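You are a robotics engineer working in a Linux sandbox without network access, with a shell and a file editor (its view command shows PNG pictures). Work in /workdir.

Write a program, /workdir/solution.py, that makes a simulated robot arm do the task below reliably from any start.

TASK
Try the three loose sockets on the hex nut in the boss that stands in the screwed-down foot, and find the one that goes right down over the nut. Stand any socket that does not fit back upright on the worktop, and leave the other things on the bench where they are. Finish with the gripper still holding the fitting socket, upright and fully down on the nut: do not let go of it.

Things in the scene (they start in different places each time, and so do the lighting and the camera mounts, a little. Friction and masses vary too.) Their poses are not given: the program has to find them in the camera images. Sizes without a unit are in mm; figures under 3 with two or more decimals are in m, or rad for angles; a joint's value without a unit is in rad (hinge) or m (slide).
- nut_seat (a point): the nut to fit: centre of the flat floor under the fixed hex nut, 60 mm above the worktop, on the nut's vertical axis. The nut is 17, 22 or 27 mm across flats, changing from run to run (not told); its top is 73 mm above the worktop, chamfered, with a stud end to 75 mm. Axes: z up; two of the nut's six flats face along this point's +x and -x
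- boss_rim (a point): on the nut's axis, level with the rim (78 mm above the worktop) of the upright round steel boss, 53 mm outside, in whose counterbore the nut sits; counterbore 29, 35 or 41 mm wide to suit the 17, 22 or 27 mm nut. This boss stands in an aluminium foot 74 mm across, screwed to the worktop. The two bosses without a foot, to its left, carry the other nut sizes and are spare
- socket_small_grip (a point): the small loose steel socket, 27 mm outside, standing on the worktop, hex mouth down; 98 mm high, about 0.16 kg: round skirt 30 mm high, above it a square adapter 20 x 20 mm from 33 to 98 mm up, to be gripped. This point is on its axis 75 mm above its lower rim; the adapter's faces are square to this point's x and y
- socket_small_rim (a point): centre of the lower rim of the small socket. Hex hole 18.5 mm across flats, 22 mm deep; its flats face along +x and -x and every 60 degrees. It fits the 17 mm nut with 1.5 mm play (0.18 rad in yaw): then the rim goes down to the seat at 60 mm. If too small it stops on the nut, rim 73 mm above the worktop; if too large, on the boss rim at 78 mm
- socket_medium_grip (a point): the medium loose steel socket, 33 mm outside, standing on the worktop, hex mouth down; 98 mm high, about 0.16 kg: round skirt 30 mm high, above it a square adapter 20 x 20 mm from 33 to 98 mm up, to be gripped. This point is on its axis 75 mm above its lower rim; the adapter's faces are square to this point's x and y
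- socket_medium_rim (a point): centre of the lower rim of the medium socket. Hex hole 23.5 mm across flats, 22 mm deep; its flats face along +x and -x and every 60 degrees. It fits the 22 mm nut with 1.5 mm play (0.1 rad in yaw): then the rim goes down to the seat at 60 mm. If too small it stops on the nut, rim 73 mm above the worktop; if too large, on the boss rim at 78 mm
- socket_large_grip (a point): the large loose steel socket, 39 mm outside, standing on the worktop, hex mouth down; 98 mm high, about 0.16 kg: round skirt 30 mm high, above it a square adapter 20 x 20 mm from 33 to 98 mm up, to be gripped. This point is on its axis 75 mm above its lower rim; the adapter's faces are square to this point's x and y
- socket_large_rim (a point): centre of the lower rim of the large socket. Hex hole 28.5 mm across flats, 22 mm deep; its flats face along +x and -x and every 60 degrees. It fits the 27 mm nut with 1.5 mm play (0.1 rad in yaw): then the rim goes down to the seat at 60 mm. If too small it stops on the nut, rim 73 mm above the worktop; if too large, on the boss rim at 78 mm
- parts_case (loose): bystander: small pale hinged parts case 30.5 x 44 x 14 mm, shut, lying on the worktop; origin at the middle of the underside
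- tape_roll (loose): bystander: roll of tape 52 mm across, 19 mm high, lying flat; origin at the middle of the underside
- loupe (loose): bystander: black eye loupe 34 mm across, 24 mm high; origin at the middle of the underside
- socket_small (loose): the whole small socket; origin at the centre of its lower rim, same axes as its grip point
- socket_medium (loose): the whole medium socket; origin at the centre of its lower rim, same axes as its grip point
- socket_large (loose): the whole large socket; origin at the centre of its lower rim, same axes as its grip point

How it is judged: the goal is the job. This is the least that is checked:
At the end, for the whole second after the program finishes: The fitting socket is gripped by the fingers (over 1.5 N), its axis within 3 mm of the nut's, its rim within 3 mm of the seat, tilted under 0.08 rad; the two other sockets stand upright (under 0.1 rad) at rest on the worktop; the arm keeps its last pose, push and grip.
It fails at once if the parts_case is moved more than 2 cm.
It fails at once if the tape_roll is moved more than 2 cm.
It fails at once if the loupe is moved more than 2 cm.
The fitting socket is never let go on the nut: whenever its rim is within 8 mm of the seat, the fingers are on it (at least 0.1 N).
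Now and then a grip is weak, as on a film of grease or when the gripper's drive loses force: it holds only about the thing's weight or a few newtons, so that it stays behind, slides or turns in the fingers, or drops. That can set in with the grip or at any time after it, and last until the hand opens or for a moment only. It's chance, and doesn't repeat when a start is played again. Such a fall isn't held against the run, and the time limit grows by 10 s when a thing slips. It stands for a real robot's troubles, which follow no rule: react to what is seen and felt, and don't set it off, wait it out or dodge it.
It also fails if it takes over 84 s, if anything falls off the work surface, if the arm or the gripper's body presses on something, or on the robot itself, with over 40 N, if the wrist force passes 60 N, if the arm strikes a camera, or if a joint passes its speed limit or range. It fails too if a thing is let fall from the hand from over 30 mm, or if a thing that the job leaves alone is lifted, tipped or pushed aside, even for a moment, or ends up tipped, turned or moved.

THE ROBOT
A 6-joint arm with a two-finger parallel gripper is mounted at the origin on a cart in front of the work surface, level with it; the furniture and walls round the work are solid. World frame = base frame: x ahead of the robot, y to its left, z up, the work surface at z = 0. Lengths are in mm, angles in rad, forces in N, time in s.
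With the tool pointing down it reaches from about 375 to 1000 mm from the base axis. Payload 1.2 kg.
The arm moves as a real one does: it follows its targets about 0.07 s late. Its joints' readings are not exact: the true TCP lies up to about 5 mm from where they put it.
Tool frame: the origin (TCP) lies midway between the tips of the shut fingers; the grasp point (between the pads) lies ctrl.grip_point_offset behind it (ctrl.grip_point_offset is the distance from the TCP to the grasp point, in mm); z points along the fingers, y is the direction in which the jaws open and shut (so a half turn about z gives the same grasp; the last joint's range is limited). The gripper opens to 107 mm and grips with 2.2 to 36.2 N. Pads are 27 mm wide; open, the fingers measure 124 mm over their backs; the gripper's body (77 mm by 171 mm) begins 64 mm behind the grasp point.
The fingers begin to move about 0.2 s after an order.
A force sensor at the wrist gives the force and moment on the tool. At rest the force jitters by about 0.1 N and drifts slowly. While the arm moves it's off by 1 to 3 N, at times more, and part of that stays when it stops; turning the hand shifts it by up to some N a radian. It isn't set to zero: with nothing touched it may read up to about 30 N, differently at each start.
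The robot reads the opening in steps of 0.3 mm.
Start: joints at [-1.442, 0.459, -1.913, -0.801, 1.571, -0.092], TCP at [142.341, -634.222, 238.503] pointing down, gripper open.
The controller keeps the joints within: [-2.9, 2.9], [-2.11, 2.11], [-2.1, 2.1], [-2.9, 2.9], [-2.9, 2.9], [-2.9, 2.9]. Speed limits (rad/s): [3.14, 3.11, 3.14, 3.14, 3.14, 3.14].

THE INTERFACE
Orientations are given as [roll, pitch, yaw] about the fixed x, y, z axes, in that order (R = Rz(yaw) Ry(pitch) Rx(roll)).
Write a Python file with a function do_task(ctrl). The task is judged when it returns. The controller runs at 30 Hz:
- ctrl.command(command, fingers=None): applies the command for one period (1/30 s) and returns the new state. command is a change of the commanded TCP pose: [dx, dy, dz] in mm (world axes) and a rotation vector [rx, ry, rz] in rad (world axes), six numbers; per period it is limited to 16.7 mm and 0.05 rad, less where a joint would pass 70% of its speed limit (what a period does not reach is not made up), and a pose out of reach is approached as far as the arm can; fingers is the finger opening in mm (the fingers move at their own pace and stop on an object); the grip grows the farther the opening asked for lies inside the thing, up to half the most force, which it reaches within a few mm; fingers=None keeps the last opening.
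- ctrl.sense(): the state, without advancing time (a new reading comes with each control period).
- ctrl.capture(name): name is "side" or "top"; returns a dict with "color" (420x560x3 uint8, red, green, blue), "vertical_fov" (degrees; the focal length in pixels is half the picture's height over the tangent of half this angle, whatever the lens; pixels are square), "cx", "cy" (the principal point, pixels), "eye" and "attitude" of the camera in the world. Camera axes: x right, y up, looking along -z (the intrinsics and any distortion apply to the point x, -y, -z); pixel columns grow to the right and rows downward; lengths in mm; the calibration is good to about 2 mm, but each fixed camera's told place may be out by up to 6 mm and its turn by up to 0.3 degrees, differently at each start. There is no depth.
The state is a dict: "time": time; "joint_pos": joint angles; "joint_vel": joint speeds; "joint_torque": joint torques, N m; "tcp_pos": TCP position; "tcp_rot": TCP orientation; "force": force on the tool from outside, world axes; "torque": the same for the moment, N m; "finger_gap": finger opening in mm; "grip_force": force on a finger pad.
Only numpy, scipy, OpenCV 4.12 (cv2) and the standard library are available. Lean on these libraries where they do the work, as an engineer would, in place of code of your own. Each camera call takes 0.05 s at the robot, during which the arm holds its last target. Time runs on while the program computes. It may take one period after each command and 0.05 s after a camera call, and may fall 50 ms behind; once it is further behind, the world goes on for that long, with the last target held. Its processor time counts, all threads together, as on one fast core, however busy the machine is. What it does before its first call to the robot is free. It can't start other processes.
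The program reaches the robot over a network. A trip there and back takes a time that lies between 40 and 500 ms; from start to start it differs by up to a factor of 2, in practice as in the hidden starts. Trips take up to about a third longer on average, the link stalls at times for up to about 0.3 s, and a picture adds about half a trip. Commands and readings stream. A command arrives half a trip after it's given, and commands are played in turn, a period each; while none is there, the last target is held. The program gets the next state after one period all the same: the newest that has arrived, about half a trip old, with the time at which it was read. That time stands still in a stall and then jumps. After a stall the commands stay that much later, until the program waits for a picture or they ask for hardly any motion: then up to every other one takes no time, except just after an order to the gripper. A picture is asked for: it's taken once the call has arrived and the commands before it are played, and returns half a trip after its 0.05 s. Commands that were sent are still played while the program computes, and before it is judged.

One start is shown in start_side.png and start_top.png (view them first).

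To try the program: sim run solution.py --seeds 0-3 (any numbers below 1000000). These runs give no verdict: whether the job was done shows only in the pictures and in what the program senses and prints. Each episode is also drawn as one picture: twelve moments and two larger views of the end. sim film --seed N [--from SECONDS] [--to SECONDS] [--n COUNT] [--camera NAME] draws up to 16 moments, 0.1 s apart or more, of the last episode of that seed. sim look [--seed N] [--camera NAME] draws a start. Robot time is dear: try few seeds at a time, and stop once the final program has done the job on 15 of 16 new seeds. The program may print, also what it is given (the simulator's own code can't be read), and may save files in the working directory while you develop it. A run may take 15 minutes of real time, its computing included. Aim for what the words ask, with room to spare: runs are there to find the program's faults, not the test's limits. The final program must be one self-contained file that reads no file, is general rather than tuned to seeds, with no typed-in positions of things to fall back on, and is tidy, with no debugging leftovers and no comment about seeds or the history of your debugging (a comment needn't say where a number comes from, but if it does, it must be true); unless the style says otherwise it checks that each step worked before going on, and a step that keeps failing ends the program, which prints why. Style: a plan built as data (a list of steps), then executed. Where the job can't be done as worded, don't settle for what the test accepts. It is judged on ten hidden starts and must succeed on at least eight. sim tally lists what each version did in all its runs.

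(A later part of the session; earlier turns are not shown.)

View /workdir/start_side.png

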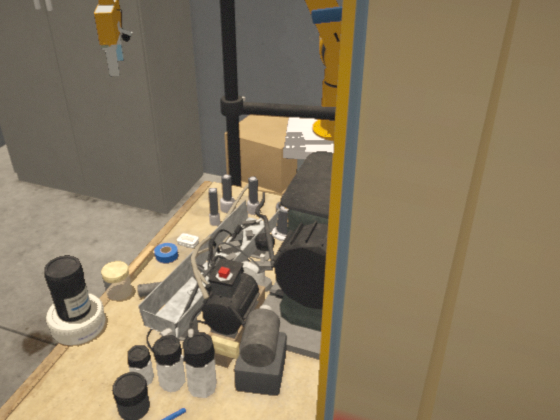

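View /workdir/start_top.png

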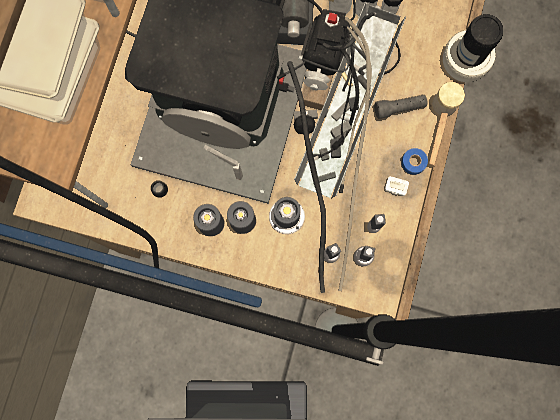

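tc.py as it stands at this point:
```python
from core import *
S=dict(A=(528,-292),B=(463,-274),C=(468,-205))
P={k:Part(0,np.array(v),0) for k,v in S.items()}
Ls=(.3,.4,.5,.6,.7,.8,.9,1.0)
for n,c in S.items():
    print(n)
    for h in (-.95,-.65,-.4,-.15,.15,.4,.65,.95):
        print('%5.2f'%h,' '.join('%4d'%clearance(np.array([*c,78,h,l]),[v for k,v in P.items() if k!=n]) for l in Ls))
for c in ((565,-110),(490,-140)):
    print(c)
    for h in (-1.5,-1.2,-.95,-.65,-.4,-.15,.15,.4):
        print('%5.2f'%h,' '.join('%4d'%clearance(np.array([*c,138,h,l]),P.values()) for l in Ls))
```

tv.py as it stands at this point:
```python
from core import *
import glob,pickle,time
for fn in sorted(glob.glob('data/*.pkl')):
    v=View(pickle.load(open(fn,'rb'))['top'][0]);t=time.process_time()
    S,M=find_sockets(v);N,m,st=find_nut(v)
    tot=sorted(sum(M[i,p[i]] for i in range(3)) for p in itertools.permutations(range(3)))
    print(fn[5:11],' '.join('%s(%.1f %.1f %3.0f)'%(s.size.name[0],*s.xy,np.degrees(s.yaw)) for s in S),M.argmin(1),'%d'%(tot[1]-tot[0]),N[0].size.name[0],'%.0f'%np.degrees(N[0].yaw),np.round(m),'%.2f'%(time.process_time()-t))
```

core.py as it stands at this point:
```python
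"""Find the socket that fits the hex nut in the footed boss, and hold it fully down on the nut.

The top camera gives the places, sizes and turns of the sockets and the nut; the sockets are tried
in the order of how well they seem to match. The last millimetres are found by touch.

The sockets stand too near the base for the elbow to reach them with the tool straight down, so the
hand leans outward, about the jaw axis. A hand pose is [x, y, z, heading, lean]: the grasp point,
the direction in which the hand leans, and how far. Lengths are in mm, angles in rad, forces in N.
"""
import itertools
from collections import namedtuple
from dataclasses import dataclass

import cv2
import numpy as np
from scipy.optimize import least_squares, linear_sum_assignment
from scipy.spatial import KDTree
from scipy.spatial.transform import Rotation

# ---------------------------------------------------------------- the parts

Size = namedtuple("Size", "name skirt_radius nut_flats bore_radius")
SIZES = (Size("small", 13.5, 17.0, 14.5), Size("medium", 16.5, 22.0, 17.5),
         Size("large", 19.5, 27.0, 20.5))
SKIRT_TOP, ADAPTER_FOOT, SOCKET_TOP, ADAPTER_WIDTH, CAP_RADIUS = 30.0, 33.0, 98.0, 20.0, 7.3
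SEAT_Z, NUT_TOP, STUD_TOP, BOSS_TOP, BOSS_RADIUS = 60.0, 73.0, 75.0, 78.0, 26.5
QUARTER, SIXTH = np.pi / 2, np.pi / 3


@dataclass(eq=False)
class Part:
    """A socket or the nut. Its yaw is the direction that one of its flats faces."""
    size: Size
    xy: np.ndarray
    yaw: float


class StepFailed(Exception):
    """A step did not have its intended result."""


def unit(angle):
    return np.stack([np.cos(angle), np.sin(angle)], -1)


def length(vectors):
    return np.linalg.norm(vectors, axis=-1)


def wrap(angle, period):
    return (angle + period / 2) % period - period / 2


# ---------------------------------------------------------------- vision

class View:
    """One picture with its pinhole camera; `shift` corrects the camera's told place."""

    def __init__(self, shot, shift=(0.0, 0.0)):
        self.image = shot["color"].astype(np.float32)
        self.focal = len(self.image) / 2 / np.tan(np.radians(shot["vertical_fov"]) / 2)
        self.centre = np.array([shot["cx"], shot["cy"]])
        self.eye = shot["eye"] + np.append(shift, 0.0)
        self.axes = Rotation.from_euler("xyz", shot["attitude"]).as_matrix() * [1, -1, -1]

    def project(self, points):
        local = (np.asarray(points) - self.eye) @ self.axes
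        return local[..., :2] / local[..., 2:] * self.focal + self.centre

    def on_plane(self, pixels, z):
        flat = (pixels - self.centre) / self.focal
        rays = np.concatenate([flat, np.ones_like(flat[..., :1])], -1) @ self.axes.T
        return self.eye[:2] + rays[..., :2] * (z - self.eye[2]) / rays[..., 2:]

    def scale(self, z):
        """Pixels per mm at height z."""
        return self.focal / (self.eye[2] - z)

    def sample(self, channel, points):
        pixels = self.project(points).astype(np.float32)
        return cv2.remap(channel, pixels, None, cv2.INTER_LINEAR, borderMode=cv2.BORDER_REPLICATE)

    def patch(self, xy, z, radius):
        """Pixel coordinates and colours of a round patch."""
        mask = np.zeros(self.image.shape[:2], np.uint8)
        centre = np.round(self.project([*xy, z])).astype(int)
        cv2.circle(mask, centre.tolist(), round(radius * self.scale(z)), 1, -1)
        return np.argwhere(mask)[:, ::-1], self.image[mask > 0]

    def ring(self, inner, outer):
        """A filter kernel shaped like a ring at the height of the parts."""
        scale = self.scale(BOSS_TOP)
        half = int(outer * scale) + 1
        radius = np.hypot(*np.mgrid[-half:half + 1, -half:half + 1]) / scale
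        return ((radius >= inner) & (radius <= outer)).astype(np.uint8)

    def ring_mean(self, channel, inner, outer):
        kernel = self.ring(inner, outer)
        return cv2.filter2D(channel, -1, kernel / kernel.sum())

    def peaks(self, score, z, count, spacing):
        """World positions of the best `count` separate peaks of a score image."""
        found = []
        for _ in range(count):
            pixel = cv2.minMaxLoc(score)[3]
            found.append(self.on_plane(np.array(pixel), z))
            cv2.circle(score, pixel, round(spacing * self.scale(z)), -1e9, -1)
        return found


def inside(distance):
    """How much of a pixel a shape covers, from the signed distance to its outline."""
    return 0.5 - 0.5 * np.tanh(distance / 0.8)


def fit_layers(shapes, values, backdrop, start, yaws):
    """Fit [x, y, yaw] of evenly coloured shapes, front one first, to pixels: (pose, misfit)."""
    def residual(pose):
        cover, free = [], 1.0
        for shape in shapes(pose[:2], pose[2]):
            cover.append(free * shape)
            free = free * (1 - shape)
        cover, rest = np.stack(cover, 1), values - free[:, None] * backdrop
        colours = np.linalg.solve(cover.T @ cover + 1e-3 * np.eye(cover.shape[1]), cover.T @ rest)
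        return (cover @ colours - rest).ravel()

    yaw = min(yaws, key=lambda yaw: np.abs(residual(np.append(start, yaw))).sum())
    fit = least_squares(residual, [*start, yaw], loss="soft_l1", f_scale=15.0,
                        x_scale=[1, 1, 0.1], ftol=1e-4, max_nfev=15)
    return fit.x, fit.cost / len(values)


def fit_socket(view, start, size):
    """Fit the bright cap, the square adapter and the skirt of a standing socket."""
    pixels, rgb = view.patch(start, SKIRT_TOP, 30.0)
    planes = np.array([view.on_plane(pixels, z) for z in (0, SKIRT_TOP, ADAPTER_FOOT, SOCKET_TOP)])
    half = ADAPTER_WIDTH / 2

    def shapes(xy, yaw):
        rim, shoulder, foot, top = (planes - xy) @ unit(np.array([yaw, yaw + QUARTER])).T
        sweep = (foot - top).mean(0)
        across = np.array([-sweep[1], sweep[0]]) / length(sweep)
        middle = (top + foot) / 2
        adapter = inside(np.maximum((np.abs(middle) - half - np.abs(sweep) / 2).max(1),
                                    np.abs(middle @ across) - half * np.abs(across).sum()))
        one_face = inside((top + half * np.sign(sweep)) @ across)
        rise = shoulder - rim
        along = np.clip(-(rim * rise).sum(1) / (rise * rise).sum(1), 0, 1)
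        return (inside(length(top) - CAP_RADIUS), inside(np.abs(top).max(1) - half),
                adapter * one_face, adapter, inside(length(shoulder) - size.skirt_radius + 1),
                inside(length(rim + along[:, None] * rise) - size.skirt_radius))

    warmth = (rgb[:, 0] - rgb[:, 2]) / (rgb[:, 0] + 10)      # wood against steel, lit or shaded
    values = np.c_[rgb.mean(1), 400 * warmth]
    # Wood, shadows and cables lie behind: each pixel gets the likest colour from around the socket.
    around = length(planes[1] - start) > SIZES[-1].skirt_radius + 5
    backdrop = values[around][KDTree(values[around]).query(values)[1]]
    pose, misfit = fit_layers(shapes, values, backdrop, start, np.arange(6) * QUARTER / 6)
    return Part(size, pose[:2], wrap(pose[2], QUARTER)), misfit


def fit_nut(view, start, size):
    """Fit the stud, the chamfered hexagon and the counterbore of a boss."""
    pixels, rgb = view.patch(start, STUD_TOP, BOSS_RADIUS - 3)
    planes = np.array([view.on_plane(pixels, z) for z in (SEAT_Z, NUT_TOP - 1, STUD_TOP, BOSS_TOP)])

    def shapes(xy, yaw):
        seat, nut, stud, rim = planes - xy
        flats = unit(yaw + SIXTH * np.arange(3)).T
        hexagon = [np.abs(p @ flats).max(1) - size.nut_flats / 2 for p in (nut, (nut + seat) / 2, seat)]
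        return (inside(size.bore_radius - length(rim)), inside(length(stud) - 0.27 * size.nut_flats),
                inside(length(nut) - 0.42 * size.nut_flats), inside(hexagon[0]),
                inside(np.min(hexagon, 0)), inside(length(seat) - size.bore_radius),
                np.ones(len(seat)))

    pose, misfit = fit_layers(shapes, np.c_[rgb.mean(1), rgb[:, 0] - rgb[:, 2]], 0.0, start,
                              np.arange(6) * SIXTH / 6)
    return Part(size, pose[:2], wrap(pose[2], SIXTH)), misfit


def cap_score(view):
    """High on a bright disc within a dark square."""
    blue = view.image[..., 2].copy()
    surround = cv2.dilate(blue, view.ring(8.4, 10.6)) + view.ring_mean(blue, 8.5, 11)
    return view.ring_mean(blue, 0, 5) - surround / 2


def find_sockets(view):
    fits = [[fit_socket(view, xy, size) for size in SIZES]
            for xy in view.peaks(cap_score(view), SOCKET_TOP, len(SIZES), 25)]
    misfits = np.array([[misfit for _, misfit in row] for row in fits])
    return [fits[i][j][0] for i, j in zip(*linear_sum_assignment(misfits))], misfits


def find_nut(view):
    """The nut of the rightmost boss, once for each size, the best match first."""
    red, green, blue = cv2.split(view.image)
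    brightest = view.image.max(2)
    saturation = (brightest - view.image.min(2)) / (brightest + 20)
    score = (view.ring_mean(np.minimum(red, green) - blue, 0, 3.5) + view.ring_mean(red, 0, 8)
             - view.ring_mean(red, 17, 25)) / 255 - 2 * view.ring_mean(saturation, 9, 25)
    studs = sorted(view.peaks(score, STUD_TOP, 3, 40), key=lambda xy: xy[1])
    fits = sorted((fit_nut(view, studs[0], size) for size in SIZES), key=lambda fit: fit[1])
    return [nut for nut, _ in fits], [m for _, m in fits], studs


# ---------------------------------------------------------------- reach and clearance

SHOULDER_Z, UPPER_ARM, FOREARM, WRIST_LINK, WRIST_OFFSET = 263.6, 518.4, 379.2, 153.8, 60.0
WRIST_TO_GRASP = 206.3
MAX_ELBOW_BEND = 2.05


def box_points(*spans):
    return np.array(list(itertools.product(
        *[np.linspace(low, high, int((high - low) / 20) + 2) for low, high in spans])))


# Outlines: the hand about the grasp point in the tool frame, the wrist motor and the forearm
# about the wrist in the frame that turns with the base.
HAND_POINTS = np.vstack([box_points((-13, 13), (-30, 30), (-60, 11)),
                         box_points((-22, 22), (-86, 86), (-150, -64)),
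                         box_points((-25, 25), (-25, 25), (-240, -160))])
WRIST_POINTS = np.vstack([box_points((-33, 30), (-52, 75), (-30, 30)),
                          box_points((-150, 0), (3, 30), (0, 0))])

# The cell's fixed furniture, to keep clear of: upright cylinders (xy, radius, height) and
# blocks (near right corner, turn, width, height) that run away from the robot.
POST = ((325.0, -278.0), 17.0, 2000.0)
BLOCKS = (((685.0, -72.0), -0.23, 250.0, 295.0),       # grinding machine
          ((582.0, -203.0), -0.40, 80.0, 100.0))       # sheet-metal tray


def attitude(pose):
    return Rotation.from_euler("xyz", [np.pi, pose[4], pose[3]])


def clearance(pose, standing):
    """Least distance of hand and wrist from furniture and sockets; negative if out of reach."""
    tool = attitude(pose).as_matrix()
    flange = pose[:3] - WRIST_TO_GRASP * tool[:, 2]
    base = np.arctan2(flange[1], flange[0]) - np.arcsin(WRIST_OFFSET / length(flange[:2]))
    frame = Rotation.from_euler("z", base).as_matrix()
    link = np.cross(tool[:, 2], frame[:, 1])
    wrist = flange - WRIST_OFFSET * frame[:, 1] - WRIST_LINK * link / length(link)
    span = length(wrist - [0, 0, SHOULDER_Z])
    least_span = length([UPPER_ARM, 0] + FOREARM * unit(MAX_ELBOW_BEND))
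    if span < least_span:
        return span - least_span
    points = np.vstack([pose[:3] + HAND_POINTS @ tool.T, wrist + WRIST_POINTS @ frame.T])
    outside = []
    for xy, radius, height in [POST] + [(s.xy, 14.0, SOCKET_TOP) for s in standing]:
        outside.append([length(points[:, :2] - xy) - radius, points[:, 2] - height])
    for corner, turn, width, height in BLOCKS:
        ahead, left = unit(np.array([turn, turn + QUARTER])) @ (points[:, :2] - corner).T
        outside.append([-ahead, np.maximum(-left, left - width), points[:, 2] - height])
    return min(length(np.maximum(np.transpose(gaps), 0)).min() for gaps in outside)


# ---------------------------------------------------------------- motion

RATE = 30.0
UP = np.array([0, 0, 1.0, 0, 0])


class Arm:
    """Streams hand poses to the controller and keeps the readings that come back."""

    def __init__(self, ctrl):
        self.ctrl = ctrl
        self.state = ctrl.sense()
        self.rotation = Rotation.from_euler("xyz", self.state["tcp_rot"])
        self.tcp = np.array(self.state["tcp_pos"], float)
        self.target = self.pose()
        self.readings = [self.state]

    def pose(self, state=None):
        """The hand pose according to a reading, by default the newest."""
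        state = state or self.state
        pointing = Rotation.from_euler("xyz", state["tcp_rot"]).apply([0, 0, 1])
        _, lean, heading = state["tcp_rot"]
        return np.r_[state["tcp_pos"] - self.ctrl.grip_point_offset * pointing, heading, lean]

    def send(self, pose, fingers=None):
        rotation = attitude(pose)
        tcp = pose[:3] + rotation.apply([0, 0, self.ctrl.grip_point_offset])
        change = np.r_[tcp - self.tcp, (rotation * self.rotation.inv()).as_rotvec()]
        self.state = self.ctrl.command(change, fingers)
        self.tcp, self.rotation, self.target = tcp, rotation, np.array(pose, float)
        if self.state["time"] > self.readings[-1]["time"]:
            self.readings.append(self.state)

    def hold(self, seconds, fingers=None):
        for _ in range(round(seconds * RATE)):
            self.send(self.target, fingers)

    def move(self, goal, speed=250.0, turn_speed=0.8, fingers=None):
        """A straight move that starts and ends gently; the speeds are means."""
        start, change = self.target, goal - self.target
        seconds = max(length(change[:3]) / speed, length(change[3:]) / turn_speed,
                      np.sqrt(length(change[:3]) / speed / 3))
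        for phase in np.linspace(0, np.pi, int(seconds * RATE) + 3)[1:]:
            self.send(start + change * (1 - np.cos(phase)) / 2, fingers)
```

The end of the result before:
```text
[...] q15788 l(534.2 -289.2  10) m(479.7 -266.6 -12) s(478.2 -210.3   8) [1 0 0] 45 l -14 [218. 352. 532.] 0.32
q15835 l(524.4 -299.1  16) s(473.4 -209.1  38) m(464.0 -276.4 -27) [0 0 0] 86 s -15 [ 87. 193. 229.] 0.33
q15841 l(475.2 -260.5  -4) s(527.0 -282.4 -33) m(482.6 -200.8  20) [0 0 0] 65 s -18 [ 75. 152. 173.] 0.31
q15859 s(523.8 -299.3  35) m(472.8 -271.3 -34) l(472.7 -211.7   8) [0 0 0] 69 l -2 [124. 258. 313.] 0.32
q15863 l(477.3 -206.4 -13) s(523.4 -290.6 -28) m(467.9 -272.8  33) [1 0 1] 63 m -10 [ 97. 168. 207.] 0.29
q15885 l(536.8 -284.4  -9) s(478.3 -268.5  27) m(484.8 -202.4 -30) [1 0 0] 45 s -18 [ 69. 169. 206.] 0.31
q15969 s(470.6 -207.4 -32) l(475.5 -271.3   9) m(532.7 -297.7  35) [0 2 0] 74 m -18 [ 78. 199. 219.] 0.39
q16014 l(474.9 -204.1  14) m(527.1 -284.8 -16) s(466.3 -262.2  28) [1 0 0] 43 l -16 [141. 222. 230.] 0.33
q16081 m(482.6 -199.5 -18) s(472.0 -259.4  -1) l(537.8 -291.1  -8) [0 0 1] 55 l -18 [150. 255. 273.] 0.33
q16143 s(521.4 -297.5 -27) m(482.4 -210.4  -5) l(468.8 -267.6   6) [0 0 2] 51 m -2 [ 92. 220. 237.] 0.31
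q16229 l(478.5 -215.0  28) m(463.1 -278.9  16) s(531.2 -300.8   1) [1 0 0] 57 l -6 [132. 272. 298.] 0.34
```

```bash
cd /workdir; cat > v5.py <<'E'
from core import *
import glob,pickle
rows=[]
for n,xy in (('p05',(524.7,-288.3)),('q15835',(473.4,-209)),('q15885',(478.3,-268.5)),('q15841',(475.2,-260.3))):
    v=View(pickle.load(open(glob.glob('data/%s*'%n)[0],'rb'))['top'][0]);u,w=v.project([*xy,60]).astype(int)
    P=v.image[w-15:w+16,u-15:u+16];g=lambda a:np.dstack([a]*3)
    rows.append(np.hstack([P,g(P.mean(2)*1.6),g(3*(P[...,0]-P[...,2])),g(500*(P[...,0]-P[...,2])/(P[...,0]+10))]))
    if n=='p05': print(P[6:16,12:28].mean(2).astype(int))
cv2.imwrite('o.png',cv2.resize(np.vstack(rows).clip(0,255).astype(np.uint8)[...,::-1],None,fx=13,fy=13,interpolation=cv2.INTER_NEAREST))
E
python3 v5.py
```

View /workdir/o.png

```text
[[225 221 224 223 228 231 233 232 232 230 231 227 224 226 225 226]
 [228 231 236 230 229 194 203 153 156 171 204 234 228 227 226 226]
 [235 177 156 103 123 102 111 104 111 114 117 235 228 228 227 225]
 [107 103 118 102 101 166 156  96 101 107  90 236 228 221 228 224]
 [  2  99 121 106 237 255 255 255 242  99  94 203 232 222 226 220]
 [  5  96 128 254 255 255 254 255 255 202  92 123 237 226 223 222]
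 [ 18  84 128 252 255 253 251 253 255 245  98 138 237 230 226 224]
 [ 22  61 133 231 255 254 252 253 255 255 102 159 236 233 227 225]
 [ 24  39 131 126 255 255 255 255 255 181 107 124 235 232 217 220]
 [ 26  21 126 118 156 255 255 237 189 120 119 104 235 230 225 219]]
```

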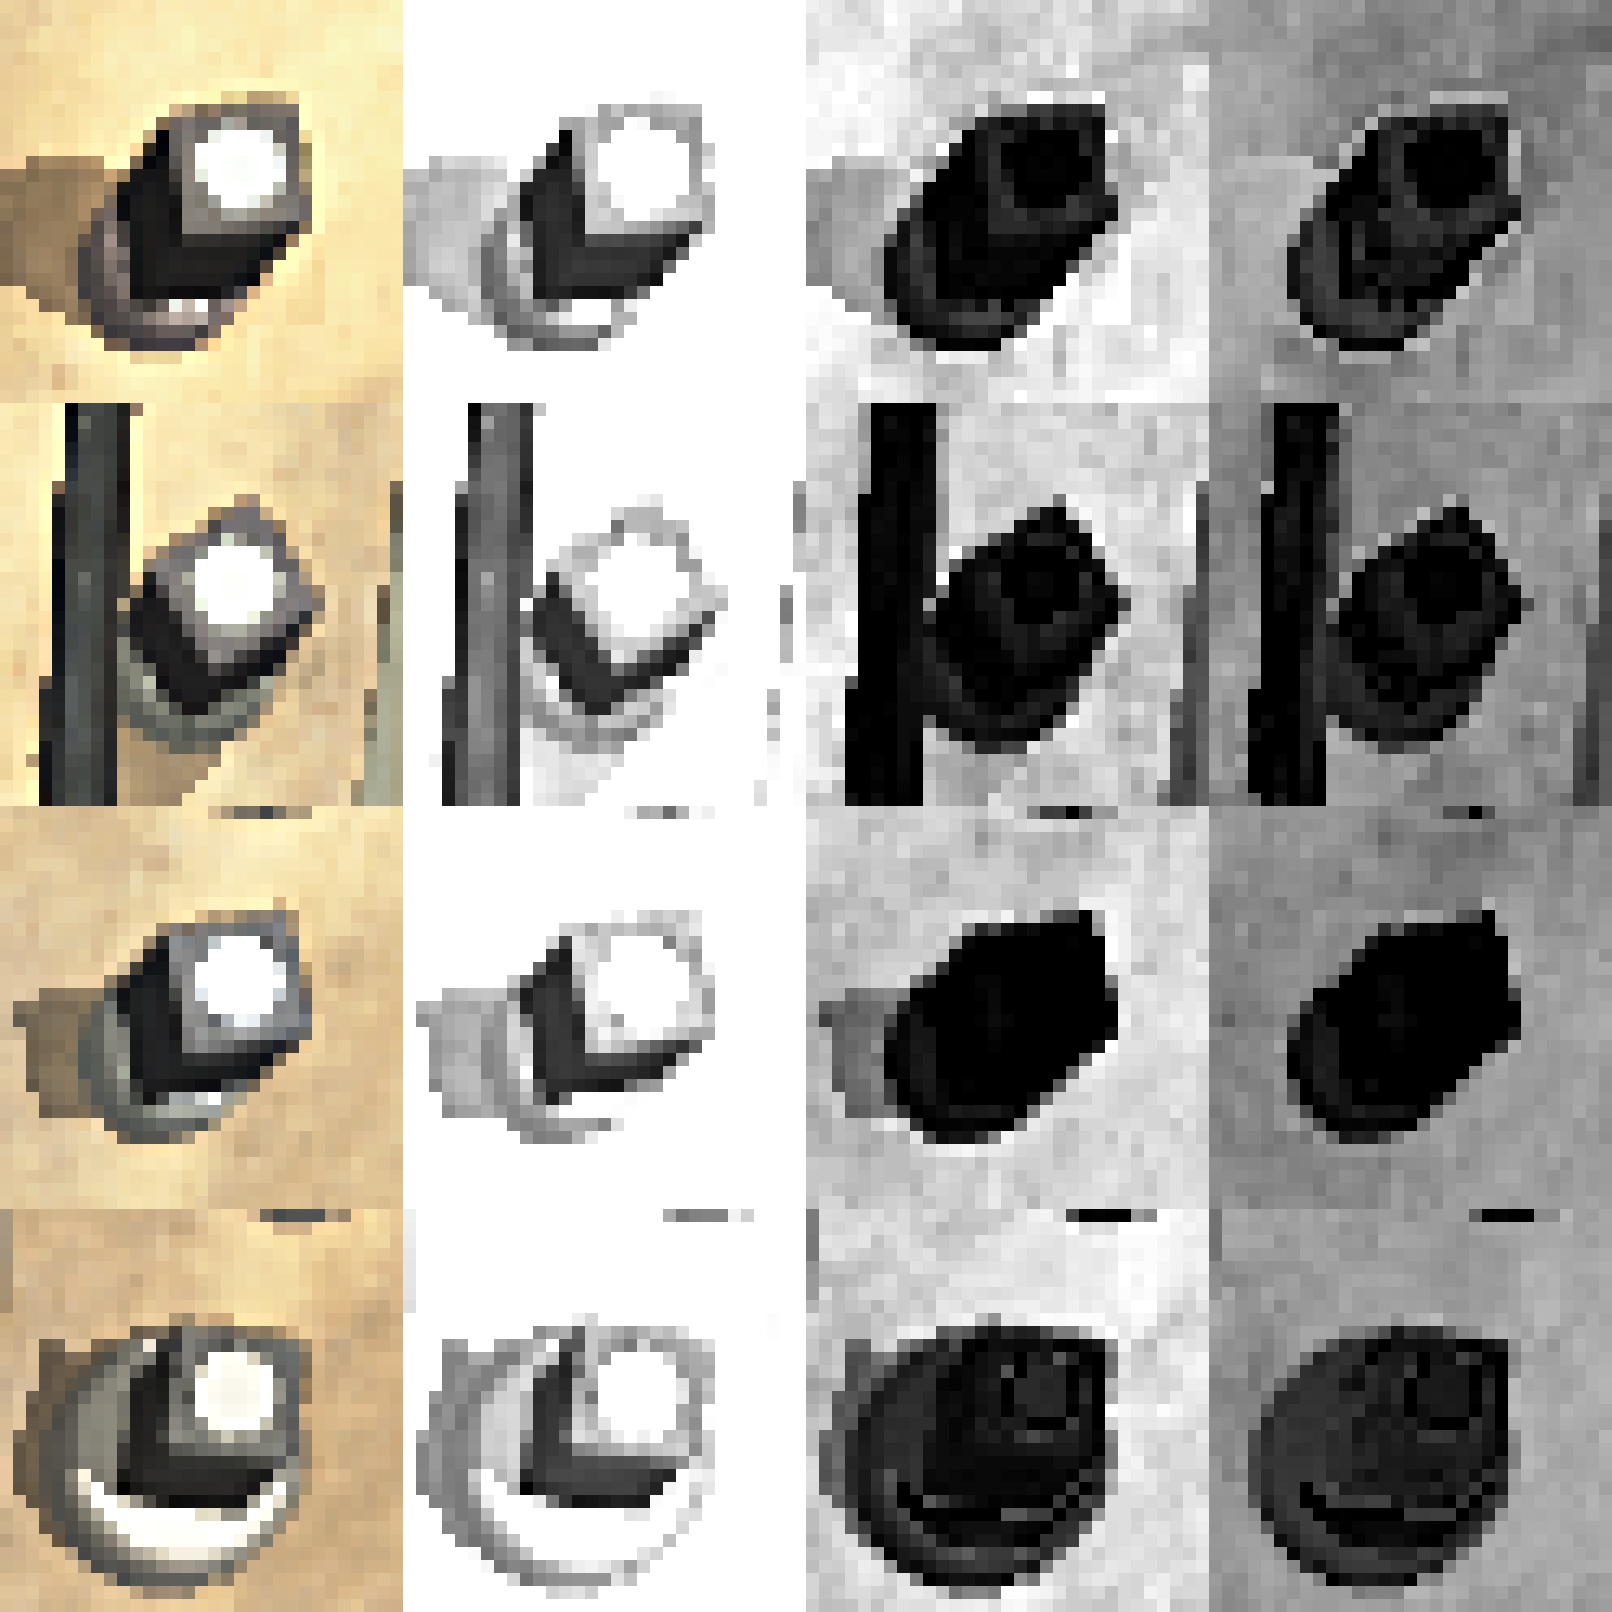

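```bash
cd /workdir; cat > v6.py <<'E'
from core import *
import glob,pickle
def run(view,s,G,free):
    pixels, rgb = view.patch(s.xy, 55, 26.0)
    pl=lambda z:view.on_plane(pixels,z)
    A,B=pl(0),pl(1)-pl(0)
    vals=np.c_[rgb.mean(1),200*(rgb[:,0]-rgb[:,2])/(rgb[:,0]+10)]
    def res(p,keep=None):
        g=p[3:] if free else G
        half,cap,dz,w,htop,zf=g; yaw=p[2]; ins=lambda d:.5-.5*np.tanh(d/w)
        rim,shoulder,foot,top,cp=(np.array([A+B*z for z in (0,30,zf,98,98+dz)])-p[:2])@unit(np.array([yaw,yaw+QUARTER])).T
        sweep=(foot-top).mean(0);across=np.array([-sweep[1],sweep[0]])/length(sweep);middle=(top+foot)/2
        d=np.maximum((np.abs(middle)-half-np.abs(sweep)/2).max(1),np.abs(middle@across)-half*np.abs(across).sum())
        if keep is None: return d<3.5
        ad=ins(d);one=ins((top+half*np.sign(sweep))@across);rise=shoulder-rim;al=np.clip(-(rim*rise).sum(1)/(rise*rise).sum(1),0,1)
        sh=(ins(length(cp)-cap),ins(np.abs(top).max(1)-htop),ad*one,ad,ins(length(shoulder)-s.size.skirt_radius+1),ins(length(rim+al[:,None]*rise)-s.size.skirt_radius),np.ones(len(d)))
        cov,fr=[],1.
        for m in sh: cov.append(fr*m);fr=fr*(1-m)
        cov=np.stack(cov,1)[keep];v=vals[keep]
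        return (cov@np.linalg.solve(cov.T@cov+1e-3*np.eye(7),cov.T@v)-v).ravel()
    x=np.r_[s.xy,s.yaw,G] if free else np.r_[s.xy,s.yaw]
    for it in range(2):
        keep=res(x); r=least_squares(res,x,args=(keep,),loss='soft_l1',f_scale=15,x_scale=np.r_[1,1,.1,1,1,5,.3,1,5][:len(x)],max_nfev=25);x=r.x
    return x,r.cost/keep.sum()
V=[];X=[]
for fn in sorted(glob.glob('data/*.pkl')):
    v=View(pickle.load(open(fn,'rb'))['top'][0]);V.append((fn,v,find_sockets(v)[0]))
for fn,v,S in V:
    X.append([run(v,s,[9.5,7,0,.7,9.5,33],True)[0] for s in S])
X=np.array(X);G=np.median(X.reshape(-1,9)[:,3:],0);print(G.round(2),X.reshape(-1,9)[:,3:].std(0).round(2))
for (fn,v,S),x in zip(V,X):
    print(fn[5:11],*['%4.0f %4.0f %4.0f c%3d|'%(np.degrees(s.yaw),np.degrees(a[2]),np.degrees(b[2]),c) for s,a in zip(S,x) for b,c in [run(v,s,G,False)]])
E
OMP_NUM_THREADS=1 python3 v6.py
```

```text
[ 9.38  6.38  1.34  0.65  9.43 35.15] [0.27 0.11 1.74 0.16 0.22 4.1 ]
p00.pk  -36  -33  -31 c157|    6    7    6 c200|   11   11   12 c256|
p01.pk  -25  -26  -27 c215|  -14  -13  -12 c195|  -12  -12  -12 c219|
p02.pk  -22  -17  -17 c103|   20   15   17 c111|   39   33   34 c219|
p03.pk  -37  -36  -35 c130|   25   26   26 c208|  -35  -31  -30 c150|
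p04.pk   24   15   16 c168|   -9  -10  -10 c196|    0   -1   -1 c162|
p05.pk   32    6    6 c210|   25   25   26 c260|   17   13   12 c225|
p06.pk   -0    1    1 c184|  -30  -23  -23 c176|    8   -0    3 c211|
p07.pk    8    9    9 c 76|   19   18   18 c105|  -27  -25  -24 c150|
q15472   20   19   19 c180|   34   30   30 c123|   20   21   20 c171|
q15556  -34  -34  -33 c204|  -35  -32  -34 c243|   34   27   27 c196|
q15595  -26  -21  -21 c140|    6    5    5 c179|  -28  -25  -25 c158|
q15675   10    9    9 c166|   31   30   29 c158|  -29  -25  -26 c141|
q15784  -29  -27  -27 c182|   33   34   34 c170|   25   18   18 c129|
q15788   10    5    6 c206|  -12   -9   -9 c205|    8    9    8 c158|
q15835   16   12   13 c197|   38   32   33 c222|  -27  -25  -26 c166|
q15841   -4   -8   -6 c266|  -33  -32  -31 c149|   20   19   20 c235|
q15859   35   27   29 c186|  -34  -33  -32 c200|    8    8    8 c217|
q15863  -13  -12  -11 c211|  -28  -22  -22 c100|   33   30   31 c123|
q15885   -9   -7   -7 c201|   27   11   11 c178|  -30  -32  -32 c195|
q15969  -32  -31  -32 c182|    9    8    8 c128|   35   29   29 c141|
q16014   14   13   13 c217|  -16  -14  -14 c171|   28   24   24 c135|
q16081  -18  -17  -18 c136|   -1   -5   -4 c136|   -8   -6   -5 c198|
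q16143  -27  -23  -22 c178|   -5   -6   -5 c214|    6    5    6 c202|
q16229   28   30   29 c175|   16   14   14 c140|    1   -2   -1 c 90|
```

```bash
cd /workdir; python3 - <<'E'
s=open('core.py').read()
s=s.replace("SKIRT_TOP, ADAPTER_FOOT, SOCKET_TOP, ADAPTER_WIDTH, CAP_RADIUS = 30.0, 33.0, 98.0, 20.0, 7.3","SKIRT_TOP, ADAPTER_FOOT, SOCKET_TOP, ADAPTER_WIDTH = 30.0, 33.0, 98.0, 20.0\nSEEN_HALF_WIDTH, SEEN_CAP_RADIUS = 9.4, 6.4     # the adapter and its bright cap, as pictured")
a=s.index("def fit_layers"); b=s.index("def fit_nut")
s=s[:a]+'''def fit_layers(shapes, values, start, yaws):
    """Fit [x, y, yaw] of evenly coloured shapes, front one first, to pixels: (pose, misfit)."""
    def residual(pose):
        cover, free = [], 1.0
        for shape in shapes(pose[:2], pose[2]):
            cover.append(free * shape)
            free = free * (1 - shape)
        cover = np.stack(cover + [free], 1)
        colours = np.linalg.solve(cover.T @ cover + 1e-3 * np.eye(cover.shape[1]), cover.T @ values)
        return (cover @ colours - values).ravel()

    yaw = min(yaws, key=lambda yaw: np.abs(residual(np.append(start, yaw))).sum())
    fit = least_squares(residual, [*start, yaw], loss="soft_l1", f_scale=15.0,
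                        x_scale=[1, 1, 0.1], ftol=1e-4, max_nfev=15)
    return fit.x, fit.cost / len(values)


def fit_socket(view, start, size, adapter_only=False):
    """Fit the bright cap, the square adapter and the skirt of a standing socket."""
    pixels, rgb = view.patch(start, SOCKET_TOP / 2, 27.0)
    planes = np.array([view.on_plane(pixels, z) for z in (0, SKIRT_TOP, ADAPTER_FOOT, SOCKET_TOP)])
    if adapter_only:        # leaves out the shadows and cables round the skirt
        near = distance_to_segment(*(planes[2:] - start)) < 15.0
        planes, rgb = planes[:, near], rgb[near]
    half = SEEN_HALF_WIDTH

    def shapes(xy, yaw):
        rim, shoulder, foot, top = (planes - xy) @ unit(np.array([yaw, yaw + QUARTER])).T
        sweep, middle = (foot - top).mean(0), (foot + top) / 2
        across = np.array([-sweep[1], sweep[0]]) / length(sweep)
        adapter = inside(np.maximum((np.abs(middle) - half - np.abs(sweep) / 2).max(1),
                                    np.abs(middle @ across) - half * np.abs(across).sum()))
        one_face = inside((top + half * np.sign(sweep)) @ across)
        return (inside(length(top) - SEEN_CAP_RADIUS), inside(np.abs(top).max(1) - half),
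                adapter * one_face, adapter, inside(length(shoulder) - size.skirt_radius + 1),
                inside(distance_to_segment(rim, shoulder) - size.skirt_radius + 0.5))

    warmth = (rgb[:, 0] - rgb[:, 2]) / (rgb[:, 0] + 10)      # tells wood from steel, even in shade
    values = np.c_[rgb.mean(1), (200 if adapter_only else 400) * warmth]
    pose, misfit = fit_layers(shapes, values, start, np.arange(6) * QUARTER / 6)
    return Part(size, pose[:2], wrap(pose[2], QUARTER)), misfit


'''+s[b:]
s=s.replace(",\n                np.ones(len(seat)))",")").replace("]], 0.0, start,","]], start,").replace("from scipy.spatial import KDTree\n","")
s=s.replace("distance / 0.8)\n",'''distance / 0.7)


def distance_to_segment(a, b):
    """Distance from the origin to each of the segments a-b."""
    along = np.clip(-(a * (b - a)).sum(1) / length(b - a) ** 2, 0, 1)
    return length(a + along[:, None] * (b - a))
''')
s=s.replace("    return [fits[i][j][0] for i, j in zip(*linear_sum_assignment(misfits))], misfits","    return [fit_socket(view, fits[i][j][0].xy, SIZES[j], adapter_only=True)[0]\n            for i, j in zip(*linear_sum_assignment(misfits))], misfits")
open('core.py','w').write(s)
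E
OMP_NUM_THREADS=1 python3 tv.py
cat > exp.py <<'E'

def polar(az,r,z,h,l): return np.array([*(r*unit(az)),z,h,l])
def enter(arm):
    arm.move(polar(-1.35,500,490,-1.35,0),speed=300)
    arm.move(polar(-1.35,300,560,-1.35,0))
    arm.move(polar(-0.33,300,560,-.33,0))
    arm.move(polar(-0.33,540,550,-.33,0))
def do_task(ctrl):
    import pickle
    arm=Arm(ctrl); I=[]
    enter(arm)
    for p in [(-.4,570,300,-.4,.15),(-.4,570,300,.6,.3),(-.4,570,300,-1.5,.2),(-.4,580,200,-.4,.35),(-.4,560,200,-.4,.7),(-.4,580,200,.3,.5),(-.4,580,200,-1.1,.5)]:
        arm.move(polar(*p));arm.hold(.5);a=ctrl.capture('top');b=ctrl.capture('side');arm.hold(.1);I.append((arm.state,b,a));print(arm.state['time'],(arm.pose()-arm.target).round(3))
    pickle.dump((arm.readings,I),open('pl%d.pkl'%a['eye'].sum(),'wb'))
E
cat core.py exp.py > dev.py; sim run dev.py --seeds 2-4
```

```text
p00.pk s(527.2 -292.5 -31) m(475.8 -272.4   6) l(479.4 -202.1  12) [0 1 2] 211 m -21 [104. 222. 230.] 0.45
p01.pk l(535.1 -287.8 -26) s(489.9 -207.3 -11) m(479.8 -270.3 -12) [2 0 1] 147 l -17 [184. 316. 342.] 0.43
p02.pk s(474.7 -203.4 -16) m(463.1 -265.4  15) l(525.3 -279.7  34) [0 1 2] 236 s 4 [ 97. 184. 204.] 0.51
p03.pk s(475.0 -272.7 -34) m(479.9 -213.2  26) l(538.7 -303.2 -31) [0 1 2] 163 l -5 [146. 247. 283.] 0.55
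p04.pk s(472.3 -271.4  16) l(530.1 -290.1 -11) m(471.8 -206.0  -1) [0 2 1] 190 s -19 [ 69. 196. 222.] 0.49
p05.pk s(524.5 -288.5   4) l(482.8 -210.7  26) m(470.5 -267.3  12) [0 2 1] 248 m -12 [128. 258. 271.] 0.50
p06.pk m(479.5 -202.6   1) s(476.2 -263.8 -24) l(534.3 -301.8   4) [2 0 2] 190 l -14 [114. 253. 268.] 0.57
p07.pk s(468.7 -268.0   9) m(480.0 -214.9  19) l(525.5 -302.3 -24) [0 1 2] 119 l -10 [141. 230. 254.] 0.50
q15472 l(475.5 -203.4  19) s(529.4 -284.1  30) m(472.4 -261.4  20) [2 0 1] 164 m -17 [ 96. 223. 225.] 0.50
q15556 m(530.1 -289.7 -33) l(471.4 -196.9 -34) s(478.6 -265.9  28) [1 2 0] 219 l 2 [166. 248. 291.] 0.42
q15595 s(469.5 -270.2 -21) m(466.3 -205.2   5) l(523.3 -296.1 -25) [0 1 2] 141 m -16 [ 83. 231. 252.] 0.45
q15675 l(476.3 -262.2   8) m(473.8 -203.4  30) s(533.2 -284.1 -26) [2 1 0] 208 m -20 [ 83. 191. 208.] 0.45
q15784 l(481.0 -268.2 -26) m(474.6 -204.7  33) s(541.9 -292.8  18) [2 1 0] 112 s -16 [ 60. 140. 178.] 0.37
q15788 l(534.0 -289.2   6) m(479.5 -266.5  -9) s(477.9 -210.2   8) [2 1 0] 226 l -13 [218. 353. 535.] 0.48
q15835 l(524.2 -298.8  12) s(473.2 -209.3  33) m(463.9 -276.1 -26) [2 0 1] 193 s -15 [ 88. 195. 231.] 0.39
q15841 l(475.0 -260.4 -10) s(527.0 -282.9 -31) m(482.4 -200.8  18) [2 0 1] 168 s -17 [ 74. 151. 174.] 0.32
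q15859 s(523.6 -299.4  29) m(472.7 -271.2 -33) l(472.3 -211.4   8) [0 1 2] 225 l -1 [123. 259. 319.] 0.31
q15863 l(477.3 -206.1 -11) s(523.7 -290.8 -23) m(468.0 -272.8  30) [2 0 1] 159 m -11 [ 97. 172. 209.] 0.30
q15885 l(536.7 -284.4  -8) s(478.6 -268.9  12) m(484.8 -202.2 -32) [2 0 1] 210 s -18 [ 69. 172. 208.] 0.30
q15969 s(470.8 -207.4 -31) l(475.3 -271.9   9) m(532.6 -297.9  29) [0 2 1] 150 m -18 [ 77. 203. 225.] 0.31
q16014 l(474.7 -203.9  13) m(526.8 -285.0 -14) s(466.3 -262.5  23) [2 1 0] 176 l -16 [141. 224. 240.] 0.31
q16081 m(482.7 -199.7 -17) s(472.1 -259.6  -4) l(537.7 -291.2  -6) [1 0 2] 156 l -18 [149. 257. 278.] 0.49
q16143 s(521.2 -297.3 -21) m(482.4 -210.1  -4) l(468.5 -267.3   6) [0 1 2] 162 m -2 [ 92. 223. 241.] 0.49
q16229 l(478.8 -214.8  29) m(463.5 -278.5  13) s(531.2 -300.7  -1) [2 1 0] 109 l -6 [131. 274. 303.] 0.52
seed 2: stopped at 12.34 s: the arm or the gripper's body pressed on something with over 40 N (arm forearm on post_c0) (12.34 s)
  peaks (forces smoothed over 0.04 s; joint_speed as a share of its limit): {'wrist_N': 1.49, 'joint_speed': 0.42}
  printed:
    6.375 [ 0.052 -0.275  0.784  0.    -0.002]
    8.8083 [-0.001 -0.345  0.652 -0.    -0.002]
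seed 3: stopped at 12.86 s: the arm or the gripper's body pressed on something with over 40 N (arm forearm on post_c0) (12.86 s)
  peaks (forces smoothed over 0.04 s; joint_speed as a share of its limit): {'wrist_N': 1.3, 'joint_speed': 0.42}
  printed:
    6.55 [ 0.068 -0.284  0.696  0.    -0.002]
    9.2583 [ 0.022 -0.335  0.655 -0.    -0.002]
seed 4: stopped at 12.35 s: the arm or the gripper's body pressed on something with over 40 N (arm forearm on post_c0) (12.35 s)
  peaks (forces smoothed over 0.04 s; joint_speed as a share of its limit): {'wrist_N': 2.5, 'joint_speed': 0.42}
  printed:
    6.3667 [ 0.009 -0.206  1.766  0.    -0.004]
    8.8583 [ 0.036 -0.32   0.844 -0.    -0.002]
seed 2 drawn, picture: /workdir/pics/film_31_2.png
seed 3 drawn, picture: /workdir/pics/film_31_3.png
seed 4 drawn, picture: /workdir/pics/film_31_4.png
3 run
```

```bash
cd /workdir; cat > tc.py <<'E'
from core import *
def polar(az,r,z,h,l): return np.array([*(r*unit(az)),z,h,l])
a,b=polar(-.4,570,300,.6,.3),polar(-.4,570,300,-1.5,.2)
n=int(length((b-a)[3:])/.8*30)+2
print(n/30,[(round(i/30,2),round(clearance(a+(b-a)*(1-np.cos(np.pi*i/n))/2,[]))) for i in range(0,n+1,4)])
ps=[polar(-.33,540,550,-.33,0)]+[polar(*p) for p in [(-.35,570,300,-.35,.25),(-.35,570,300,.6,.3),(-.3,600,300,-1.3,.25),(-.38,590,200,-.4,.4),(-.4,560,200,-.4,.7),(-.45,600,200,.3,.5),(-.33,600,200,-1.1,.5)]]
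for a,b in zip(ps,ps[1:]): print([round(clearance(a+(b-a)*t,[])) for t in np.linspace(0,1,8)])
E
python3 tc.py
```

```text
2.6666666666666665 [(0.0, 55), (0.13, 55), (0.27, 54), (0.4, 52), (0.53, 50), (0.67, 48), (0.8, 44), (0.93, 40), (1.07, 35), (1.2, 29), (1.33, 23), (1.47, 16), (1.6, 10), (1.73, 4), (1.87, 0), (2.0, 0), (2.13, 0), (2.27, 0), (2.4, 0), (2.53, 0), (2.67, 0)]
[44, 43, 43, 43, 42, 42, 43, 46]
[46, 51, 56, 61, 65, 69, 72, 75]
[75, 74, 72, 69, 64, 56, 48, 41]
[41, 42, 45, 50, 55, 62, 68, 74]
[74, 79, 84, 83, 82, 82, 81, 80]
[80, 85, 89, 93, 96, 97, 94, 88]
[88, 93, 88, 86, 81, 75, 70, 65]
```

```bash
cd /workdir; sed -i 's/for p in \[(-.4,570.*\]:/for p in [(-.35,570,300,-.35,.25),(-.35,570,300,.6,.3),(-.3,600,300,-1.3,.25),(-.38,590,200,-.4,.4),(-.4,560,200,-.4,.7),(-.45,600,200,.3,.5),(-.33,600,200,-1.1,.5)]:/' exp.py; cat core.py exp.py > dev.py; sim run dev.py --seeds 2-4 | grep -v "^    "; ls *.pkl
cat > pl.py <<'E'
from core import *
import glob,pickle
# edges of the plate in each view, with shape and camera shift free
def edges(v,s,G,sh,t):
    L,w0,w1,z=G;R=Rotation.from_euler('xyz',s['tcp_rot']).as_matrix();ch=v.image[...,2]/(v.image[...,0]+1)
    out=[]
    for sg in(-1,1):
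        ys=np.linspace(55,72,8)*sg;xs=np.linspace(-12,12,8)
        for P in (np.stack(np.broadcast_arrays(xs[:,None],sg*(L+t),z),-1),np.stack(np.broadcast_arrays(-w0-t,ys[:,None],z),-1),np.stack(np.broadcast_arrays(w1+t,ys[:,None],z),-1)):
            out.append(v.sample(ch,s['tcp_pos']+sh+P@R.T).mean(0))
    return np.array(out)
D=[[(s,View(b),View(a)) for s,a,b in pickle.load(open(f,'rb'))[1]] for f in sorted(glob.glob('pl*.pkl'))]
o=[]
for d in D:
  r=[]
  for s,v,_ in d:
    R=Rotation.from_euler('xyz',s['tcp_rot']).as_matrix()
    g=np.stack(np.meshgrid(np.arange(50,-50,-.4),np.arange(-110,110,.4),[-160],indexing='ij'),-1)[:,:,0]
    im=v.sample(v.image,s['tcp_pos']+g@R.T)
    cv2.rectangle(im,(75,75),(475,175),(255,0,0));r.append(im)
  o.append(np.vstack(r))
cv2.imwrite('o.png',np.hstack(o)[...,::-1].astype(np.uint8))
E
python3 pl.py
```

View /workdir/o.png

```text
seed 2: ran (22.52 s)
  peaks (forces smoothed over 0.04 s; joint_speed as a share of its limit): {'wrist_N': 1.49, 'joint_speed': 0.42}
  printed:
seed 3: ran (24.61 s)
  peaks (forces smoothed over 0.04 s; joint_speed as a share of its limit): {'wrist_N': 1.3, 'joint_speed': 0.42}
  printed:
seed 4: ran (22.92 s)
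  peaks (forces smoothed over 0.04 s; joint_speed as a share of its limit): {'wrist_N': 2.5, 'joint_speed': 0.42}
  printed:
seed 2 drawn, picture: /workdir/pics/film_34_2.png
seed 3 drawn, picture: /workdir/pics/film_34_3.png
seed 4 drawn, picture: /workdir/pics/film_34_4.png
3 run
kin.pkl
pl1584.pkl
pl1594.pkl
pl1604.pkl
```

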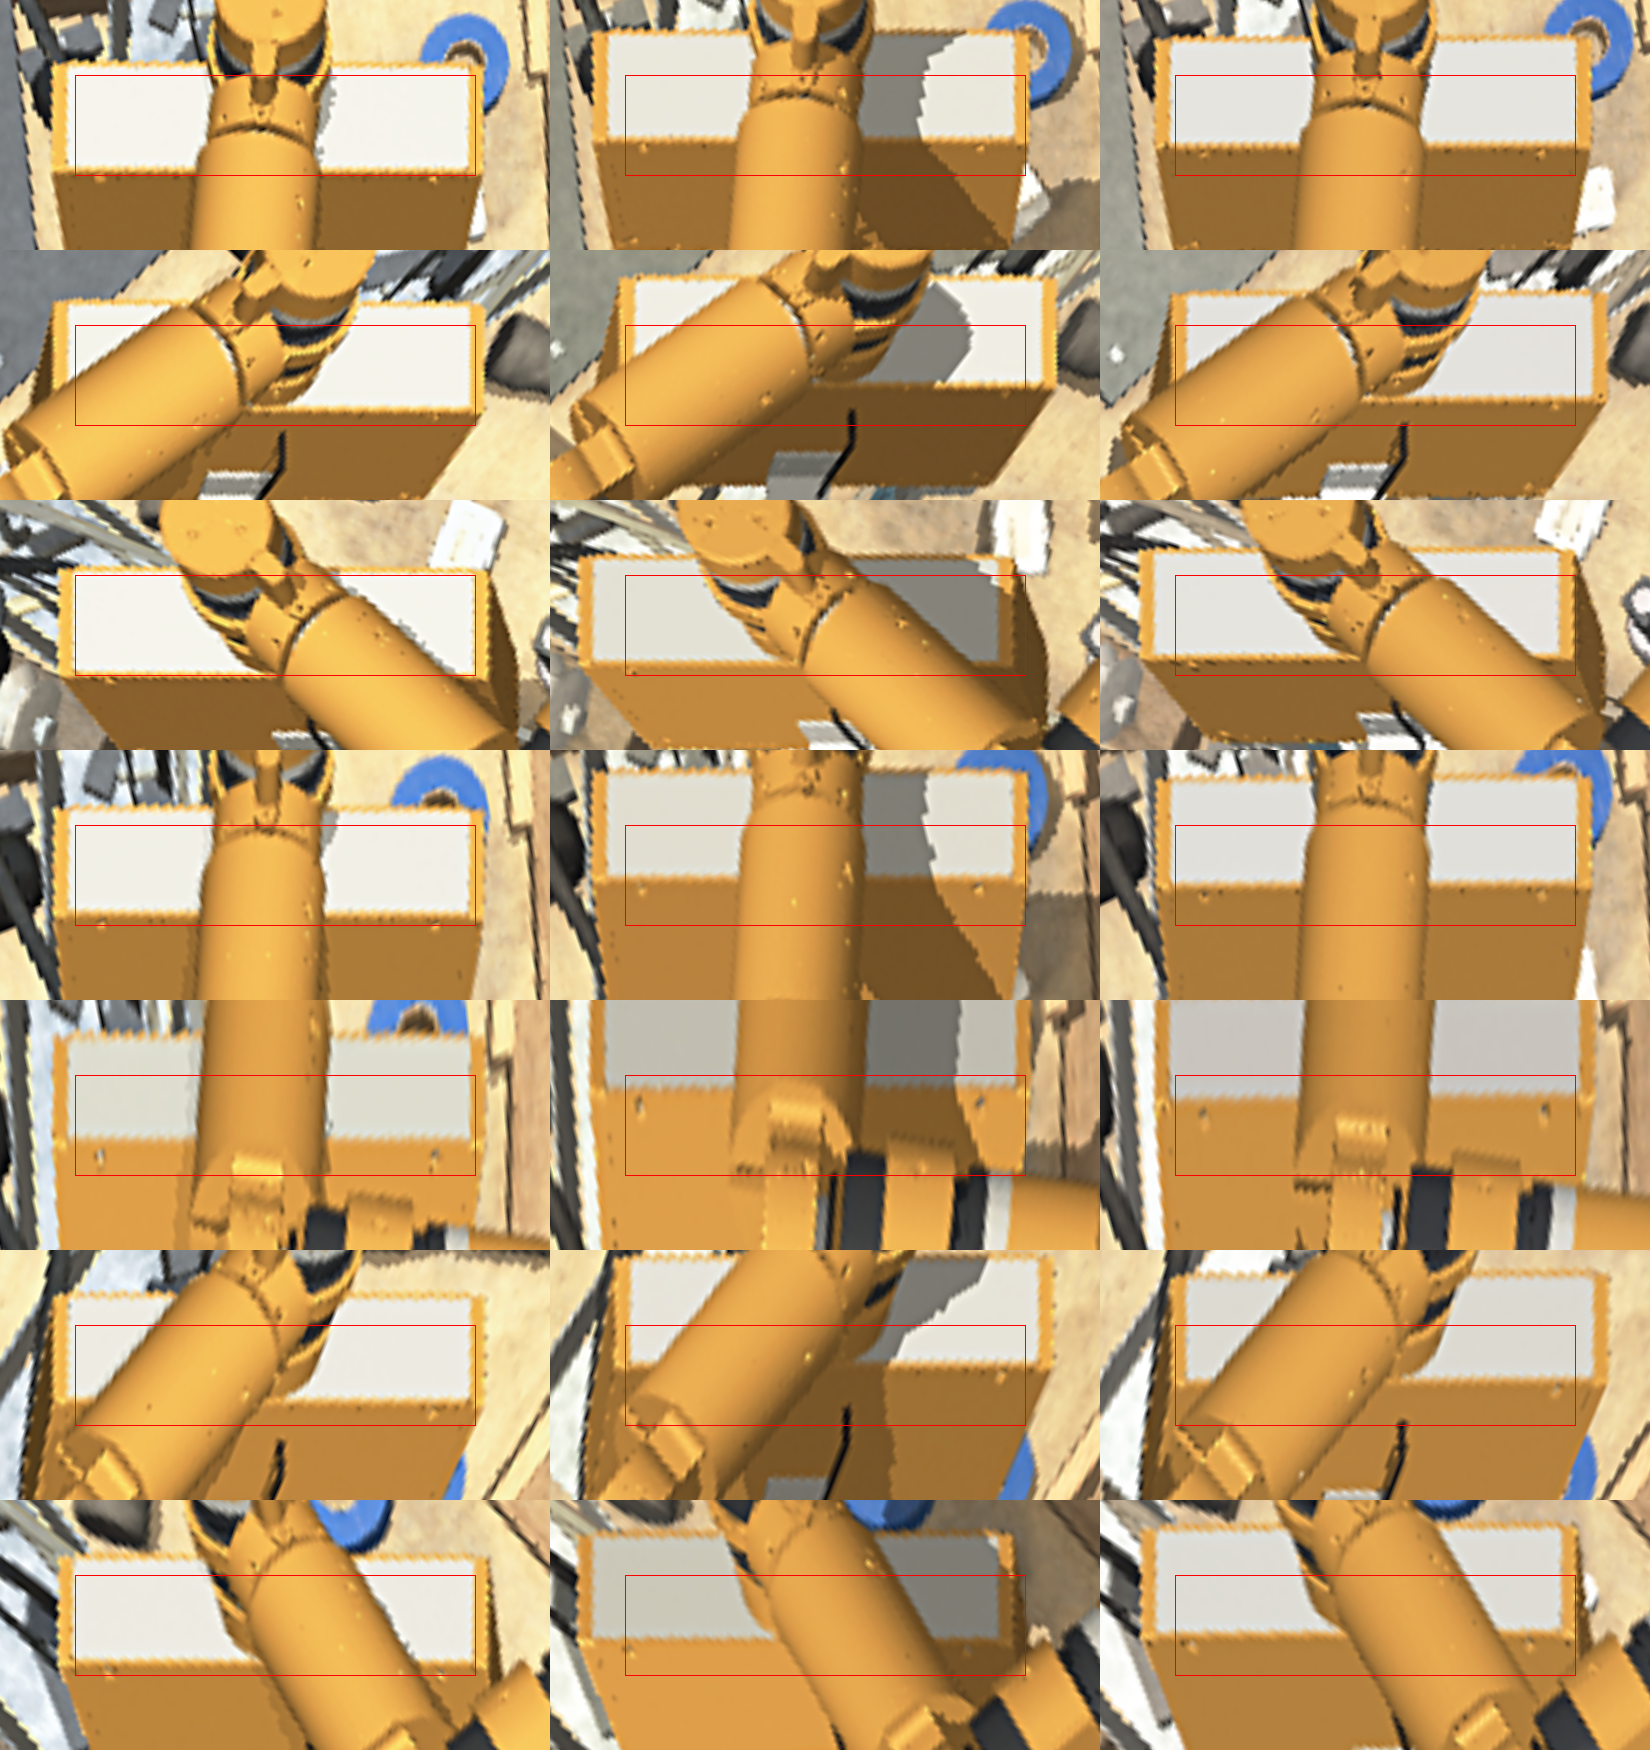

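```bash
cd /workdir; cat > pl.py <<'E'
from core import *
import glob,pickle
from scipy.ndimage import gaussian_filter1d as gf
D=[[(s,View(b)) for s,a,b in pickle.load(open(f,'rb'))[1]] for f in sorted(glob.glob('pl*.pkl'))]
def score(v,s,G,sh):
    L,w,z=G;R=Rotation.from_euler('xyz',s['tcp_rot']).as_matrix();ch=v.ch
    xs=np.linspace(-14,14,10);ys=np.r_[np.linspace(45,75,10),-np.linspace(45,75,10)]
    def pts(d): return np.r_[np.c_[xs,np.full(10,L+d)],np.c_[xs,np.full(10,-L-d)],np.c_[np.full(20,-w-d),ys]]
    P=np.array([pts(d) for d in(-2,-1,1,2)]);P=np.dstack([P,np.full(P.shape[:2],z)])
    a=v.sample(ch,s['tcp_pos']+np.r_[sh,0]+P@R.T);return (a[:2].mean()-a[2:].mean())
from scipy.optimize import minimize
for d in D:
    for s,v in d: v.ch=cv2.GaussianBlur(v.image[...,2]/(v.image[...,0]+1),(0,0),.6)
def best(v,s,G):
    x=max(itertools.product(range(-16,17,2),repeat=2),key=lambda p:score(v,s,G,p))
    r=minimize(lambda p:-score(v,s,G,p),x,method='Nelder-Mead',options=dict(initial_simplex=np.array(x)+[[0,0],[1,0],[0,1]]));return r.x,-r.fun
G=np.array([81,20.5,-180.]);sh=[best(d[0][1],d[0][0],G)[0] for d in D]
f=lambda p:-sum(score(v,s,p[:3],p[3+2*i:5+2*i]) for i,d in enumerate(D) for s,v in d)
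x=np.r_[G,np.ravel(sh)]
for _ in range(3): x=minimize(f,x,method='Powell').x
print(x.round(1))
for d in D: print(' '.join('(%.1f %.1f %.2f)'%(*p,c) for s,v in d for p,c in [best(v,s,x[:3])]))
E
python3 pl.py
```

```text
[  80.4   20.7 -179.6    3.6   -4.7    5.6    4.3   -1.3   -8.7]
(8.0 -13.0 0.93) (-6.3 6.4 0.27) (-7.2 4.5 0.32) (-5.9 6.1 0.34) (-6.6 6.0 0.29) (-6.5 6.7 0.29) (16.4 -17.1 1.02)
(5.8 4.1 0.45) (5.5 4.1 0.31) (5.7 3.7 0.36) (7.7 -7.9 0.45) (5.4 5.0 0.36) (5.5 4.3 0.33) (5.6 4.8 0.36)
(-4.3 -7.8 0.98) (2.3 0.6 0.32) (2.4 0.2 0.36) (2.0 0.3 0.42) (1.8 0.8 0.36) (1.9 0.4 0.34) (1.8 0.4 0.37)
```

```bash
cd /workdir; sed -i 's|cv2.GaussianBlur(v.image\[...,2\]/(v.image\[...,0\]+1),(0,0),.6)|cv2.GaussianBlur(np.clip(v.image[...,2]/(v.image[...,0]+1),.35,.9),(0,0),.6)|' pl.py; python3 pl.py
```

```text
[  79.1   20.3 -179.    -5.6    5.7    5.9    4.2    2.4    0.3]
(-5.1 5.6 0.42) (-5.3 4.9 0.29) (-5.2 5.1 0.34) (-5.8 5.8 0.38) (-6.0 6.1 0.33) (-6.0 5.8 0.31) (-5.8 6.1 0.34)
(5.9 4.0 0.41) (5.9 3.9 0.29) (6.0 3.7 0.35) (5.8 4.4 0.38) (5.8 4.8 0.33) (5.8 4.3 0.31) (6.1 4.7 0.35)
(2.6 0.3 0.42) (2.5 0.4 0.29) (2.5 0.4 0.35) (2.2 0.2 0.38) (2.2 0.4 0.33) (2.4 0.4 0.31) (2.3 0.4 0.34)
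```

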